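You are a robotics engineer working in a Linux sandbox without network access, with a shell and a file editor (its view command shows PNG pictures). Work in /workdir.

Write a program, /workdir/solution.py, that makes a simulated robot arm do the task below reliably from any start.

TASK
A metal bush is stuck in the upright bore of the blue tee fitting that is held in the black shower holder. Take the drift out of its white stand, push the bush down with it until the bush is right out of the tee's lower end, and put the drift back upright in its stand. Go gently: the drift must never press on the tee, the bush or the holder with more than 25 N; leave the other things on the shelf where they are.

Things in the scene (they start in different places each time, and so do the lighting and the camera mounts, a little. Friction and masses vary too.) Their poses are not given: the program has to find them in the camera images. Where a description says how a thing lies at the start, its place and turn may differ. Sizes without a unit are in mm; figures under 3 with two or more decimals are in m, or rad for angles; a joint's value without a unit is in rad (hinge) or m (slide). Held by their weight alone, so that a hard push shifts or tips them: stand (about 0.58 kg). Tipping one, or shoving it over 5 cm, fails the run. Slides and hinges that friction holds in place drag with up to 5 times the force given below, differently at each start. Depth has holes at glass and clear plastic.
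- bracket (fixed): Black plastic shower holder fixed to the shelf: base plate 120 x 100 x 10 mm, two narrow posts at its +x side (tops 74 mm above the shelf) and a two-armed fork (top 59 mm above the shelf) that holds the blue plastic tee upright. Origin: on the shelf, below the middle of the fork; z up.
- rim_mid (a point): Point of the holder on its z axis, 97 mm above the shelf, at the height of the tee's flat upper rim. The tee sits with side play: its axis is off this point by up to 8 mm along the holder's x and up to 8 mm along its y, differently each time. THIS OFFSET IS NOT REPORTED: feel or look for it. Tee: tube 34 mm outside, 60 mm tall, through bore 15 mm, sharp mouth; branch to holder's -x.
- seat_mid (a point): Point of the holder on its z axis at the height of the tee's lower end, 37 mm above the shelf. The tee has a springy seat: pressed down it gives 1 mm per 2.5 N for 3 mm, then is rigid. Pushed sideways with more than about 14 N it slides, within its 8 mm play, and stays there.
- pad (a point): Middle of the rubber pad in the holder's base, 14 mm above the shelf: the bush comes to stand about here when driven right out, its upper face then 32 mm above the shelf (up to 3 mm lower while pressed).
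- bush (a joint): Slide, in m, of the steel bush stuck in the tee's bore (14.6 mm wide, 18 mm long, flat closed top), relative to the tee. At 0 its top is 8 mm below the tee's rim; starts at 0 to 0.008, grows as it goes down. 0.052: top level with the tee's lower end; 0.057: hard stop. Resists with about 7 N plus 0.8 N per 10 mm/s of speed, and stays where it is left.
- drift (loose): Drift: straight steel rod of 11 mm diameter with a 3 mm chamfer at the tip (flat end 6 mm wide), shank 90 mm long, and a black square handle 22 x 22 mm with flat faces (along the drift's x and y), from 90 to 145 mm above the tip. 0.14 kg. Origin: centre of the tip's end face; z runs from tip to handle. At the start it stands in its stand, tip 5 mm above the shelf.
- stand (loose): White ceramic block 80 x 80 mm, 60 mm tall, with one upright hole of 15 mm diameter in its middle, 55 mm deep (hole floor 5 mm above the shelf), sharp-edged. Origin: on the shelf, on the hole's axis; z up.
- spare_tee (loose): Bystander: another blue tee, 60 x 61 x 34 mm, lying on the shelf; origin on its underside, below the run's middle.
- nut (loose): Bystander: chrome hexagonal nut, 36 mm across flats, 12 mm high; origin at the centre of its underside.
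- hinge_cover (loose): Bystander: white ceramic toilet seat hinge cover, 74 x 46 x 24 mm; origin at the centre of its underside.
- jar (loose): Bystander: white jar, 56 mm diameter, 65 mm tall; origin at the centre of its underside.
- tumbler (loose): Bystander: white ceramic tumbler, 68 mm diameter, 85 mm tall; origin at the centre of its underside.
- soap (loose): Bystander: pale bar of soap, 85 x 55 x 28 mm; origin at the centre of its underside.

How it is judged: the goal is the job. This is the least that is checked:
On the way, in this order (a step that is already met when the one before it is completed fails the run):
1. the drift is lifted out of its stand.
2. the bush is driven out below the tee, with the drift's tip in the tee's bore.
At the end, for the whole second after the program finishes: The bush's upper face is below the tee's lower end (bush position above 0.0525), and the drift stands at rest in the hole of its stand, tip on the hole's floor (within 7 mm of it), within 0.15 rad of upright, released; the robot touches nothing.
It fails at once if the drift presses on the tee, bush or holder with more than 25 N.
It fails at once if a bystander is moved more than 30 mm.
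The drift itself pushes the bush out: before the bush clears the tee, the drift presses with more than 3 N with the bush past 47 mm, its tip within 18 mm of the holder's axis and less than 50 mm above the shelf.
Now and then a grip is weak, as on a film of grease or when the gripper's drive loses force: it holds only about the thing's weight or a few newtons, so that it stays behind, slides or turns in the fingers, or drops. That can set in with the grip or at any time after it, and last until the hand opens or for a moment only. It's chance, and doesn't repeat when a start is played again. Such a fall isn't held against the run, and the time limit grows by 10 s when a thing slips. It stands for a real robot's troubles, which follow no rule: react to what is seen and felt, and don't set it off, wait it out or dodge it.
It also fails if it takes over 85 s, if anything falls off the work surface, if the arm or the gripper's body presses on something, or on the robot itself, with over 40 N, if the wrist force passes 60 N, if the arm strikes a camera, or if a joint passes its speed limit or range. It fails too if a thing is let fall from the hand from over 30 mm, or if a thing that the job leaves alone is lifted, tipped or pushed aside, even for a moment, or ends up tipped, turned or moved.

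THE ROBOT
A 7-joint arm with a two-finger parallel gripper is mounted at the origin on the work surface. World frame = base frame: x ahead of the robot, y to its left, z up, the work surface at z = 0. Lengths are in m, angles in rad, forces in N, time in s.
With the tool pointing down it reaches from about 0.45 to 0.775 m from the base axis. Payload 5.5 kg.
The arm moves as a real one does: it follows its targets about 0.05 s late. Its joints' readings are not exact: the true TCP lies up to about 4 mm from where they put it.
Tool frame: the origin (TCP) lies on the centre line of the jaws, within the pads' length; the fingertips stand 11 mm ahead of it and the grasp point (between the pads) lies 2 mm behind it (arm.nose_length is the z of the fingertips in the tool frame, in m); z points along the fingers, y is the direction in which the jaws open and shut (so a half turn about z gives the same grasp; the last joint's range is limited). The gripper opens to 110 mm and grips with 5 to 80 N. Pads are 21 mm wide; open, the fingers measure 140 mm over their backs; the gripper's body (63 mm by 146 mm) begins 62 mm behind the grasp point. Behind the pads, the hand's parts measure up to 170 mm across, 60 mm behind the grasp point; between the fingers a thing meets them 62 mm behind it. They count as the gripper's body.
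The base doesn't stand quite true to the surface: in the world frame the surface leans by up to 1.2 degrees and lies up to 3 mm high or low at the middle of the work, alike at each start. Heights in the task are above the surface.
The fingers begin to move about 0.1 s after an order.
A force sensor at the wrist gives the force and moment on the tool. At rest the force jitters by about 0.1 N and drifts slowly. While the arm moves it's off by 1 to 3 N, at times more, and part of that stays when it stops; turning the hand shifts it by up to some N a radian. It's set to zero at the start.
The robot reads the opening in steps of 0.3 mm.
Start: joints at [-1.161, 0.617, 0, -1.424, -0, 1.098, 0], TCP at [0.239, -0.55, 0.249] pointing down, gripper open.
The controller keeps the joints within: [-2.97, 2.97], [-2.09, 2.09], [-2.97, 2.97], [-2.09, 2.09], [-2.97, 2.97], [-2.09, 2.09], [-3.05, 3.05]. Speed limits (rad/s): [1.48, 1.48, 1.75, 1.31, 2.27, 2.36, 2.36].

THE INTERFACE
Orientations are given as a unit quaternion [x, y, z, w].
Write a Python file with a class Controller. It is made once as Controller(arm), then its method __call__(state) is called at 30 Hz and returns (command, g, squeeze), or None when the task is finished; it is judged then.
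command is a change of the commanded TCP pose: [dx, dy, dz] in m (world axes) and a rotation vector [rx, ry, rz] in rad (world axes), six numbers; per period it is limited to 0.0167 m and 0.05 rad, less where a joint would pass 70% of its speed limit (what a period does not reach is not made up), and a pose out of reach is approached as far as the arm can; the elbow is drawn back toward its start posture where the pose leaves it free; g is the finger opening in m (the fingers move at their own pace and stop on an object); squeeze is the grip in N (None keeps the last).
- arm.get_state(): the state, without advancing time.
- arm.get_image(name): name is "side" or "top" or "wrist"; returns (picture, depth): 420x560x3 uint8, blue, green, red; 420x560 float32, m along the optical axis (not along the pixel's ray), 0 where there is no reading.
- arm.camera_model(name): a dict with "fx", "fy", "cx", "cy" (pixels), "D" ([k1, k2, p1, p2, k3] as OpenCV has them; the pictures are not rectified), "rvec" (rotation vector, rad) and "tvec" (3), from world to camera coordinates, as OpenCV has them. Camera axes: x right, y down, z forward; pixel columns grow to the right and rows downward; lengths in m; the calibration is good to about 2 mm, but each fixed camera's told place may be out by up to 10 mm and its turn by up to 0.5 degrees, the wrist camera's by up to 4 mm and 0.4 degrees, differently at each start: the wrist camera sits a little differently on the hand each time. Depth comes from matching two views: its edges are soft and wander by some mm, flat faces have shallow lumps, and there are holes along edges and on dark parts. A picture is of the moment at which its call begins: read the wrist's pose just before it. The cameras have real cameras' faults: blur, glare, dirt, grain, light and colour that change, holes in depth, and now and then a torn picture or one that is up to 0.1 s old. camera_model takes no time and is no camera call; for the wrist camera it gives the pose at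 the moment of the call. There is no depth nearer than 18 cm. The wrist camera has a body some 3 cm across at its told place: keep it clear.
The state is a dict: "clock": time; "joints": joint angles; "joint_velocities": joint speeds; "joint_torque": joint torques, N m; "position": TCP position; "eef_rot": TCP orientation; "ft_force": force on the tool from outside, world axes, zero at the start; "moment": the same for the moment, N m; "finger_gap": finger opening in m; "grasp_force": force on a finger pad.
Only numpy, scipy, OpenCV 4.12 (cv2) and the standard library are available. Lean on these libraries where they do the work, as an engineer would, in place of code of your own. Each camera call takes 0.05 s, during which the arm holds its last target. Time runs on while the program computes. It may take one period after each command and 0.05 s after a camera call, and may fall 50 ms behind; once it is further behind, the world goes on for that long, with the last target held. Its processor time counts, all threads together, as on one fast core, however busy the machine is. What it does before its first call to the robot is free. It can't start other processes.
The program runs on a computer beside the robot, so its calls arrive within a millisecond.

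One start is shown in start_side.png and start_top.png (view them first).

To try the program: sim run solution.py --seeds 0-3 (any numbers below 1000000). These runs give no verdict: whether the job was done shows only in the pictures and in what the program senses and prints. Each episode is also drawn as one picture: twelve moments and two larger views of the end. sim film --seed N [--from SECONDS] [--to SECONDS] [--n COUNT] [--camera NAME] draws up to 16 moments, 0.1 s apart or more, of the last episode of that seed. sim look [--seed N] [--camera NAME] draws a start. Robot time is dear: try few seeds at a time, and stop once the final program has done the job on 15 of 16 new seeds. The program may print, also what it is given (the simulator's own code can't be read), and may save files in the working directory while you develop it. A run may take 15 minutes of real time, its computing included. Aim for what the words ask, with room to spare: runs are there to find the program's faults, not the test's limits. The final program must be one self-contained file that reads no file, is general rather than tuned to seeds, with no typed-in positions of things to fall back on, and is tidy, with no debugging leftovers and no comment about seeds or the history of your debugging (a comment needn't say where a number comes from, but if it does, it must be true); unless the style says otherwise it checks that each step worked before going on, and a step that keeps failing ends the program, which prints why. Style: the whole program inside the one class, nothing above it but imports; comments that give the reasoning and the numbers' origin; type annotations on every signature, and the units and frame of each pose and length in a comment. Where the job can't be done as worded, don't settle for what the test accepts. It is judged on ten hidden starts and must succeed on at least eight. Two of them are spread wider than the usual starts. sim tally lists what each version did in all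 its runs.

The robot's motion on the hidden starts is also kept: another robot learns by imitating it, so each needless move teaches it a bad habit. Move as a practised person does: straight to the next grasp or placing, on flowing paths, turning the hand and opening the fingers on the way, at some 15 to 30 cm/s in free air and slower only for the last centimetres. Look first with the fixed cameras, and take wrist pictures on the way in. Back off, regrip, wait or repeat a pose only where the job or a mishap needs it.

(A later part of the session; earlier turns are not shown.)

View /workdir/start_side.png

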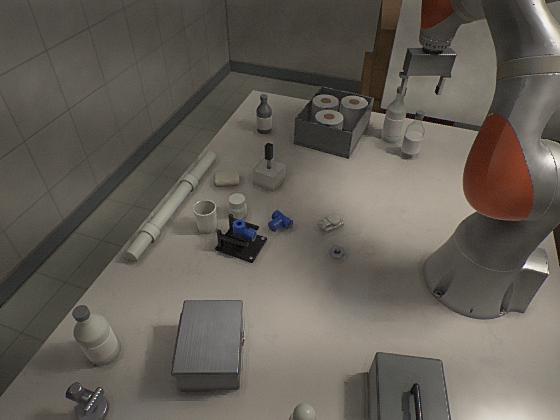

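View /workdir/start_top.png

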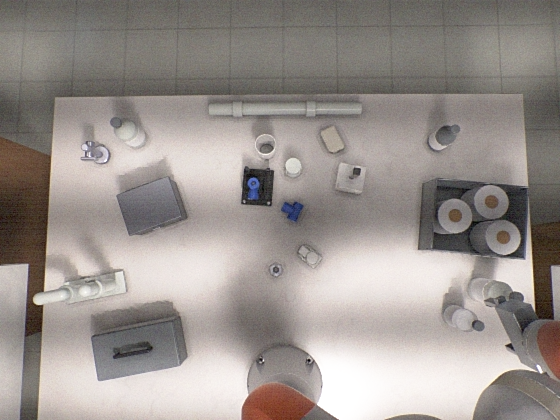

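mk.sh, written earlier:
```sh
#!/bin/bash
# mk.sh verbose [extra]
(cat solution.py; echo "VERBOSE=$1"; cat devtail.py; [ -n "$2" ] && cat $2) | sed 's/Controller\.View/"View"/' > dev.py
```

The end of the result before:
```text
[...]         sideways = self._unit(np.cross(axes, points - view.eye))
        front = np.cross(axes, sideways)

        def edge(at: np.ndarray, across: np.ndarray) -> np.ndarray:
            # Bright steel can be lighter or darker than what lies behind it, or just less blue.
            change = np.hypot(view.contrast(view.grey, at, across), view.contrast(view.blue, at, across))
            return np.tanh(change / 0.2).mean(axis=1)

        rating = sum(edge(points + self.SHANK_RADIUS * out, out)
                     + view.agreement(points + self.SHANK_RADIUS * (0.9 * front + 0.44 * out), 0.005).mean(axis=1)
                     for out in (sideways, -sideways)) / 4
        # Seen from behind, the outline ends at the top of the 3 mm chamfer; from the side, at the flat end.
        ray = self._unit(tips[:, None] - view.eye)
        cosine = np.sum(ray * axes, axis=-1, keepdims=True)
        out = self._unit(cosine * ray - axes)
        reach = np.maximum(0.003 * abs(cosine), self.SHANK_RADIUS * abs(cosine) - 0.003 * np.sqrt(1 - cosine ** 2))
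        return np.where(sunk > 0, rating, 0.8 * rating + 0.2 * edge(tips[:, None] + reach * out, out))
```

```bash
cd /workdir && sed -n 1,420p solution.py
```

```bash
cd /workdir && sed -n 420,780p solution.py
```

```bash
cd /workdir && sed -n 780,1100p solution.py; cat mk.sh f.sh ed.py; sim tally
```

```text
from collections import deque
from dataclasses import dataclass
from itertools import product
from typing import Any, Callable, Generator, Optional

import cv2
import numpy as np
from scipy.spatial.transform import Rotation


class Controller:
    """Takes the drift from its stand, drives the bush out of the tee and puts the drift back.

    Units are m, rad, N and s. Points and directions are in the world frame unless marked "tool frame"
    or "drift frame". "Height" and "up" are measured along the shelf's normal. The job is written as
    generators that yield one command per period.
    """

    # (change of TCP pose: m and rad in world axes; finger opening in m; squeeze in N)
    Command = tuple[np.ndarray, float, float]
    Steps = Generator[Command, None, Any]

    # Sizes from the task's description, in m.
    DRIFT_LENGTH = 0.145
    SHANK_LENGTH = 0.090
    SHANK_RADIUS = 0.0055
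    HANDLE_HALF = 0.011
    HOLE_RADIUS = 0.0075  # the tee's bore and the stand's hole alike
    TEE_RADIUS = 0.017
    RIM_HEIGHT = 0.097
    STAND_HEIGHT = 0.060
    STAND_DEPTH = 0.055
    STAND_WIDTH = 0.080
    PAD_HALF = 0.0105
    # Tip depths below the unloaded rim: 8 mm to the bush, plus its travel, plus the seat's 3 mm.
    OUT_DEPTH = 0.008 + 0.0525 + 0.003
    STOP_DEPTH = 0.008 + 0.057 + 0.003
    BUSH_DAMPING = 80.0  # N per m/s
    SEAT_STIFFNESS = 2500.0  # N per m
    PALM_HOLD = DRIFT_LENGTH - 0.064  # TCP to tip when the handle has slid up against the palm

    HANDLE_ROUNDING = 0.004  # m, corner radius that best fits the wrist pictures
    SENSOR_SETBACK = 0.15  # m behind the TCP, from the ratio of moment to force under side loads
    HOLD = 0.106  # m from the tip to the TCP: whole pads on the handle, near the centre of mass
    LYING_HOLD = 0.116  # m, the same for a fallen drift: the handle's middle
    CARRY_HEIGHT = RIM_HEIGHT + 0.040  # m, of the tip: clears everything and leaves the bore in view
    OPEN_GAP = 0.050  # m: 14 mm to spare on each side of the handle
    NARROW_GAP = 0.036  # m, for a handle that lies among other things
    SQUEEZE = 50.0  # N: twice the greatest push allowed
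    LIGHT_SQUEEZE = 15.0  # N: lets the handle slide if it meets a floor sooner than expected
    LOOK_OVER = 0.075  # m of TCP above the handle's top: keeps that beyond the 18 cm without depth
    IN_LINE = Rotation.from_euler("y", np.pi)  # the tool in the drift frame, pads on two faces of the handle
    SLIP = 0.006  # m of slide in the fingers that is surely real: the fit errs by up to 4 mm

    PERIOD = 1 / 30  # s
    LAG = 0.047  # s by which the arm trails its target
    CRUISE = 0.28  # m/s
    ACCEL = 1.2  # m/s^2; stops are planned with half of it, so that they never overshoot
    TURN_RATE = 1.2  # rad/s, half the wrist's limit
    INNER_REACH = 0.45  # m from the base axis
    WRIST_SETBACK = 0.273  # m from the TCP back to the wrist's centre
    WRIST_RANGE = (0.418, 0.775)  # m of that centre from the base axis; the elbow's limit is met at 0.41
    # A rigid contact stiffens by some 40 N/mm, and is felt about a period late. So the tip enters
    # a hole at 0.7 mm a period (the tee's seat gives 3 mm) and meets the hard stop at 0.12 mm.
    ENTRY_SPEED = 0.020  # m/s
    PUSH_SPEED = 0.030  # m/s, adds 2.4 N to the bush's drag
    CREEP_SPEED = 0.0035  # m/s
    FORCE_CAP = 20.0  # N, leaves 5 N for that delay and for the sensor's error
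    TRIES = 4

    class Failure(Exception):
        """A step keeps failing, so the program ends."""

    class Dropped(Exception):
        """The drift is no longer between the fingers."""

    @dataclass
    class Pose:
        """Pose of the drift: its tip (m) and its axes (z from tip to handle) in some parent frame."""

        tip: np.ndarray
        turn: Rotation

        @property
        def axis(self) -> np.ndarray:
            return self.turn.as_matrix()[:, 2]

        def at(self, length: float) -> np.ndarray:
            """The point of the axis `length` m from the tip, in the parent frame."""
            return self.tip + length * self.axis

    @dataclass
    class View:
        """One picture and where it was taken from."""

        focal: np.ndarray  # px
        centre: np.ndarray  # px
        axes: np.ndarray  # 3x3, world to camera
        eye: np.ndarray  # m, world
        grey: np.ndarray  # brightness, about 1 on the shelf
        blue: np.ndarray  # blue minus red on the same scale, about 0 on the shelf
        depth: np.ndarray  # m along the optical axis, 0 without a reading
        cloud: np.ndarray  # m, world, per pixel; NaN without a reading
        tcp: np.ndarray  # m, world
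        hand: Rotation  # tool to world

        def sample(self, image: np.ndarray, points: np.ndarray, mode: int = cv2.INTER_LINEAR) -> np.ndarray:
            """Values of `image` at N x M world points (m). For the wrist camera: it has no distortion."""
            local = (points - self.eye) @ self.axes.T
            pixels = local[..., :2] / local[..., 2:] * self.focal + self.centre
            return cv2.remap(image, pixels.astype(np.float32), None, mode, borderMode=cv2.BORDER_REPLICATE)

        def contrast(self, image: np.ndarray, points: np.ndarray, across: np.ndarray) -> np.ndarray:
            """Rise of `image` over two pixels, at world points (m), along the unit vectors `across`."""
            step = across * np.linalg.norm(points - self.eye, axis=-1, keepdims=True) / self.focal[0]
            return self.sample(image, points + step) - self.sample(image, points - step)

        def agreement(self, points: np.ndarray, tolerance: float) -> np.ndarray:
            """1 where the depth shows a surface at the world points (m), falling to half at `tolerance` (m)."""
            error = self.sample(self.depth, points, cv2.INTER_NEAREST) - (points - self.eye) @ self.axes[2]
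            return 1 / (1 + (error / tolerance) ** 2)

    # (picture, guess of a hole's mouth in m) -> the mouth, or None
    Finder = Callable[[View, np.ndarray], Optional[np.ndarray]]

    def __init__(self, arm: Any) -> None:
        self.arm = arm
        self.rng = np.random.default_rng(0)
        self.rays: dict[str, np.ndarray] = {}  # camera frame, per pixel, scaled to z = 1
        self.mount_error = np.zeros(3)  # m, tool frame: true minus told place of the wrist camera
        self.up = np.array([0.0, 0.0, 1.0])  # the shelf's normal
        self.shelf = 0.0  # m: the shelf is the plane  point . up = shelf
        self.bore = np.zeros(3)  # m: middle of the tee's mouth
        self.hole = np.zeros(3)  # m: middle of the stand's mouth
        self.held = self.Pose(np.zeros(3), Rotation.identity())  # the drift in the tool frame
        self.last_tip = np.zeros(3)  # m: where the drift was last known to be in the fingers
        self.clutter = np.zeros((0, 3))  # m: points of the things on the shelf at the start
        self.shaken = False  # there has been a sign that the drift may have slid since it was gripped
        self.driven = False  # the bush is out
        self.state: dict[str, Any] = {}
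        self.target = np.zeros(3)  # m: commanded TCP position
        self.attitude = Rotation.identity()  # commanded orientation, tool to world
        self.velocity = np.zeros(3)  # m/s, commanded
        self.spin = np.zeros(3)  # rad/s, commanded
        self.gap = self.OPEN_GAP  # m, commanded
        self.squeeze = self.SQUEEZE  # N, commanded
        self.loads: deque[np.ndarray] = deque(maxlen=10)  # latest wrist forces (N) and moments (N m)
        self.tare = np.zeros(6)  # the same with the drift hanging free
        self.job = self._job()

    def __call__(self, state: dict[str, Any]) -> Optional[Command]:
        self.state = state
        self.loads.append(np.r_[state["ft_force"], state["moment"]])
        try:
            return next(self.job, None)
        except self.Failure as reason:
            print(f"Stopped: {reason}.")
            return None

    # ---------------------------------------------------------------- the job

    def _job(self) -> Steps:
        self.target = np.array(self.state["position"])
        self.attitude = Rotation.from_quat(self.state["eef_rot"])
        self._survey()
        self._calibrate_mount()
        seat: Optional[np.ndarray] = self.hole  # mouth of the hole the drift stands in; None once it has fallen
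        for _ in range(self.TRIES + 1):
            try:
                if seat is None:
                    yield from self._pick_up_fallen()
                else:
                    yield from self._take(seat)
                    yield from self._draw_out(seat)
                    if not self.driven:
                        yield from self._drive_bush()
                        yield from self._draw_out(self.bore)
                yield from self._enter("the stand's hole", self.hole, self._find_hole)
                yield from self._set_down(self.hole, 0.10)
                yield from self._let_go(self.OPEN_GAP)
            except self.Dropped:
                print("The drift is not in the fingers; looking for it.")
            seat = yield from self._locate()
            if self.driven and seat is self.hole:
                print("Done: the bush is out and the drift is back in its stand.")
                return
        raise self.Failure("the drift keeps slipping from the fingers")

    def _take(self, seat: np.ndarray) -> Steps:
        """Flies to the drift that stands in the hole at `seat` (m), looking on the way in, and grips it."""
        drift = self._standing_in(seat)

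        def hover() -> tuple[np.ndarray, Rotation]:
            over = drift.at(self.DRIFT_LENGTH) + self.LOOK_OVER * self.up
            return over, self._reachable(drift.turn * self.IN_LINE, over, np.zeros(3))

        def sight(view: Controller.View) -> Optional[np.ndarray]:
            nonlocal drift
            found = self._find_standing(view, drift, seat)
            if found is None:
                return None
            drift = found
            return drift.at(self.DRIFT_LENGTH)

        yield from self._home_in("the drift's handle", hover, sight, [0.15, 0.04, 0.012], 0.003)
        yield from self._grip_standing(drift)

    def _grip_standing(self, drift: Pose) -> Steps:
        """Slides the open fingers down the handle, in line with the world pose `drift`, and grips."""
        grip = drift.at(self.HOLD)
        attitude = self._reachable(drift.turn * self.IN_LINE, grip, np.zeros(3))
        for _ in self._within(5.0, "the hand cannot reach the handle"):
            offset = self.target - grip
            if np.linalg.norm(offset) < 0.0025:  # the rest is covered before the fingers arrive
                break
            # The fingertips stay above the handle until they are sure to pass it.
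            miss = np.linalg.norm(np.cross(offset, drift.axis)) + 0.03 * self._angle_to(attitude)
            wait = 0.060 if miss > 0.010 and offset @ drift.axis > 0.045 else 0.0
            yield self._steer(grip + wait * drift.axis, attitude, 0.20, drift.axis)
        self.tare = np.median(self.loads, axis=0)
        yield from self._close(grip, attitude)
        self.held = self._to_tool(drift, self.state["position"], attitude)

    def _draw_out(self, seat: np.ndarray) -> Steps:
        """Lifts the drift out of the hole at `seat` (m); if the grip fails, sets it down and grips anew."""
        for _ in range(self.TRIES):
            if self._firm() and abs(self._hold() - self.HOLD) < 0.015:  # most of the pads on the handle
                above, attitude, hold = self.target + 0.20 * self.up, self.attitude, self._hold()
                for _ in self._within(4.0, "the drift does not come out"):
                    if self._depth(seat) < -0.022 or not self._firm():
                        break
                    yield self._steer(above, attitude, 0.18)
                if self._firm():
                    self._track_held(self._look("wrist"), seat)
                    if self._hold() - hold < self.SLIP:
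                        return
            print("The drift slips in the fingers; setting it down for a new grip.")
            for _ in self._within(2.0, "the hand does not come to rest"):
                if np.linalg.norm(self.velocity) < 0.01:  # braking would be mistaken for the floor
                    break
                yield self._feed(seat, 0.0, False)
            yield from self._set_down(seat, self.PUSH_SPEED)
            yield from self._open(self.OPEN_GAP)
            turn = self.attitude * self.held.turn
            yield from self._grip_standing(self.Pose(seat - self._floor(seat) * self.up, turn))
        raise self.Failure("the grip on the drift keeps failing")

    def _carry_to(self, name: str, mouth: np.ndarray, find: Finder) -> Steps:
        """Carries the drift, upright, to above a hole and corrects `mouth` (m) in place by `find`."""

        def hover() -> tuple[np.ndarray, Rotation]:
            self._check_grip()
            tip = self._tip()
            # No sideways travel before the tip is about to rise past the tallest thing, the tee.
            spot = mouth if self._height(tip) > self.RIM_HEIGHT - 0.010 else tip
            return self._upright_at(spot + (self.CARRY_HEIGHT - self._height(spot)) * self.up)

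        def sight(view: Controller.View) -> Optional[np.ndarray]:
            self._track_held(view, mouth)
            found = find(view, mouth)
            if found is not None:
                mouth[:] = found
            return found

        yield from self._home_in(name, hover, sight, [0.04, 0.010], 0.002)

    def _enter(self, name: str, mouth: np.ndarray, find: Finder) -> Steps:
        """Brings the tip 4 mm into the hole at `mouth` (m); if it lands beside it, lifts it and looks again."""
        for _ in range(self.TRIES):
            yield from self._carry_to(name, mouth, find)
            for _ in self._within(4.0, f"the drift cannot be lined up with {name}"):
                depth = self._depth(mouth)
                if depth > -0.003:
                    break
                off = np.linalg.norm(self._flat(self._tip() - mouth))
                room = max(0.0, -depth - 0.007)
                speed = min(self._braking(room) + self.ENTRY_SPEED, 0.15)
                yield self._feed(mouth, 0.0 if off > 0.001 + 0.5 * room else speed, False)
            self.tare = np.median(list(self.loads)[-5:], axis=0)
            for _ in self._within(2.0, f"the drift does not go down into {name}"):
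                if self._push() > 4.0:
                    break
                if self._depth(mouth) > 0.004:
                    return
                yield self._feed(mouth, self.ENTRY_SPEED, True)
            print(f"The tip missed {name}; looking again.")
            self.shaken = True
            yield self._recoil(0.001)
        raise self.Failure(f"the tip keeps missing {name}")

    def _drive_bush(self) -> Steps:
        """Pushes the bush down until its hard stop is felt."""
        yield from self._enter("the tee's bore", self.bore, self._find_bore)
        recent: deque[float] = deque(maxlen=5)  # N: the push less its part from speed
        drag = 0.0  # N: the highest steady value of that, the bush's friction
        slow_from = self.STOP_DEPTH - 0.004  # m of depth; the margin covers the errors of sight
        loaded_at = 0.017  # m: last depth under load; the bush's top starts at most 16 mm down
        touched, jams, slips = False, 0, 0
        for _ in self._within(30.0, "the bush does not reach its stop"):
            speed = -self.velocity @ self.up
            depth, push = self._depth(self.bore) - self.LAG * speed, self._push()
            recent.append(push - self.BUSH_DAMPING * speed)
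            drag = max(drag, float(np.median(recent)))
            if not touched and push > 3.0:
                # The drift may have slid lower than was seen, but from first touch the stop is at least
                # 49 mm of travel and 3 mm of seat away; 1.5 mm of that are kept in hand.
                touched, slow_from = True, min(slow_from, depth - push / self.SEAT_STIFFNESS + 0.0505)
            room = slow_from - depth
            if push > self.FORCE_CAP or (room < 0.002 and recent[-1] > drag + 3.0):
                yield self._recoil(0.001)
                # A stop sooner than the sizes allow counts only if it is still there at a second try.
                if room < 0.002 and (depth > self.OUT_DEPTH or jams):
                    break
                jams += 1
                if jams == self.TRIES:
                    raise self.Failure("the bush does not give way to the force allowed")
            if recent[-1] > max(2.0, 0.6 * drag):
                loaded_at = max(loaded_at, depth)
            # More slack travel than the seat's spring explains means that the handle slides up the pads.
            # After two new grips it is left to come up against the palm, which then drives it.
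            if slips < 2 and (depth > loaded_at + 0.005 or (depth > 0.017 and not self._firm())):
                print("The drift slips in the fingers; gripping it anew.")
                slips += 1
                yield from self._renew_grip()
                self.held.tip += max(depth - loaded_at, 0.0) * self.held.axis
            fastest = np.clip((self.FORCE_CAP - 3.0 - drag) / self.BUSH_DAMPING, self.CREEP_SPEED, self.PUSH_SPEED)
            yield self._feed(self.bore, min(fastest / (1 + jams), self.CREEP_SPEED + 6.0 * max(room, 0.0)), True)
        self.driven = True
        if abs(depth - self.STOP_DEPTH) > 0.003:  # the stop's depth is known: the rest was slide in the fingers
            self.held.tip += (depth - self.STOP_DEPTH) * self.held.axis

    def _set_down(self, seat: np.ndarray, speed: float) -> Steps:
        """Lowers the drift at up to `speed` (m/s) until the floor of the hole at `seat` (m) is felt."""
        self.squeeze = self.LIGHT_SQUEEZE
        for _ in self._within(10.0, "the drift does not go down into the hole"):
            depth = self._depth(seat)
            room = self._floor(seat) - 0.002 - depth
            # The force reading is good to 3 N at speed and to 1 N when slow.
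            if self._push() > (4.0 if np.linalg.norm(self.velocity) < 0.035 else 8.0) or room < -0.005:
                break
            fastest = speed if depth > 0.003 else self.ENTRY_SPEED
            yield self._feed(seat, min(fastest, 0.010 + 6.0 * max(room, 0.0)), True)
        yield self._recoil(0.0)

    def _let_go(self, gap: float) -> Steps:
        """Opens the fingers to `gap` (m) and draws them back along the tool's axis, clear of the handle."""
        yield from self._open(gap)
        place, attitude, back = self.target.copy(), self.attitude, self.attitude.apply([0.0, 0.0, -1.0])
        for _ in self._within(3.0, "the hand cannot leave the handle"):
            if (self.target - place) @ back > 0.055:
                return
            yield self._steer(place + 0.11 * back, attitude, 0.22, back)

    def _locate(self) -> Steps:
        """Looks at the hole where the drift was last; returns its mouth (m) if the drift stands there, else None."""
        self.gap = self.OPEN_GAP
        for seat in (self.hole, self.bore):
            if np.linalg.norm(self._flat(self.last_tip - seat)) < 0.030:
                expected = self._standing_in(seat)
                over, attitude = expected.at(self.DRIFT_LENGTH + self.LOOK_OVER), self._pointing_down()
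                yield from self._move(over, attitude, 0.006)
                for _ in range(self.TRIES):
                    drift = self._find_standing(self._look("wrist"), expected, seat)
                    if drift is not None and abs((drift.tip - expected.tip) @ self.up) < 0.007:
                        return seat
                    yield self._steer(over, attitude, 0.05)
        return None

    # ---------------------------------------------------------------- fingers

    def _open(self, gap: float) -> Steps:
        """Opens the fingers to `gap` (m) where they are."""
        self.gap = gap
        place, attitude = self.target.copy(), self.attitude
        for _ in self._within(2.0, "the fingers do not open"):
            if self.state["finger_gap"] > 2 * self.HANDLE_HALF + 0.010:
                return
            yield self._steer(place, attitude, 0.05)

    def _close(self, grip: np.ndarray, attitude: Rotation) -> Steps:
        """Shuts the fingers with the TCP at `grip` (m) and checks that they have met the handle."""
        self.gap, self.squeeze = 0.0, self.SQUEEZE
        self.last_tip, self.shaken = grip, False
        steady = 0
        for _ in range(30):
            yield self._steer(grip, attitude, 0.05)
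            on_handle = abs(self.state["finger_gap"] - 2 * self.HANDLE_HALF) < 0.004
            steady = steady + 1 if on_handle and self.state["grasp_force"] > 2.0 else 0
            if steady >= (2 if self._firm() else 6):
                return
        raise self.Dropped

    def _renew_grip(self) -> Steps:
        """Opens and shuts the fingers at once, before the drift, resting on the bush, has time to lean."""
        yield self._recoil(0.0)
        place, attitude = self.target.copy(), self.attitude
        yield from self._open(self.OPEN_GAP)
        yield from self._close(place, attitude)

    def _firm(self) -> bool:
        """Whether the pads press about as hard as ordered; they read within 2 N of it when all is well."""
        return self.state["grasp_force"] > 0.7 * self.SQUEEZE

    def _check_grip(self) -> None:
        """Notes a failing grip; raises Dropped when the fingers have shut past the shank's width."""
        if self.state["finger_gap"] < 1.5 * self.SHANK_RADIUS:
            raise self.Dropped
        self.last_tip = self._tip()
        self.shaken = self.shaken or not self._firm()

    # ---------------------------------------------------------------- a fallen drift

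    def _pick_up_fallen(self) -> Steps:
        """Gets a fallen drift into the fingers and upright over the stand.

        The hand cannot lie level so near the shelf, so it takes the drift leaning 45 degrees back and
        stands it up by leaning 45 degrees the other way. That needs room, and a drift that lies across
        the line from the base; one that lies otherwise is first laid so on a clear spot.
        """
        for _ in range(self.TRIES):
```

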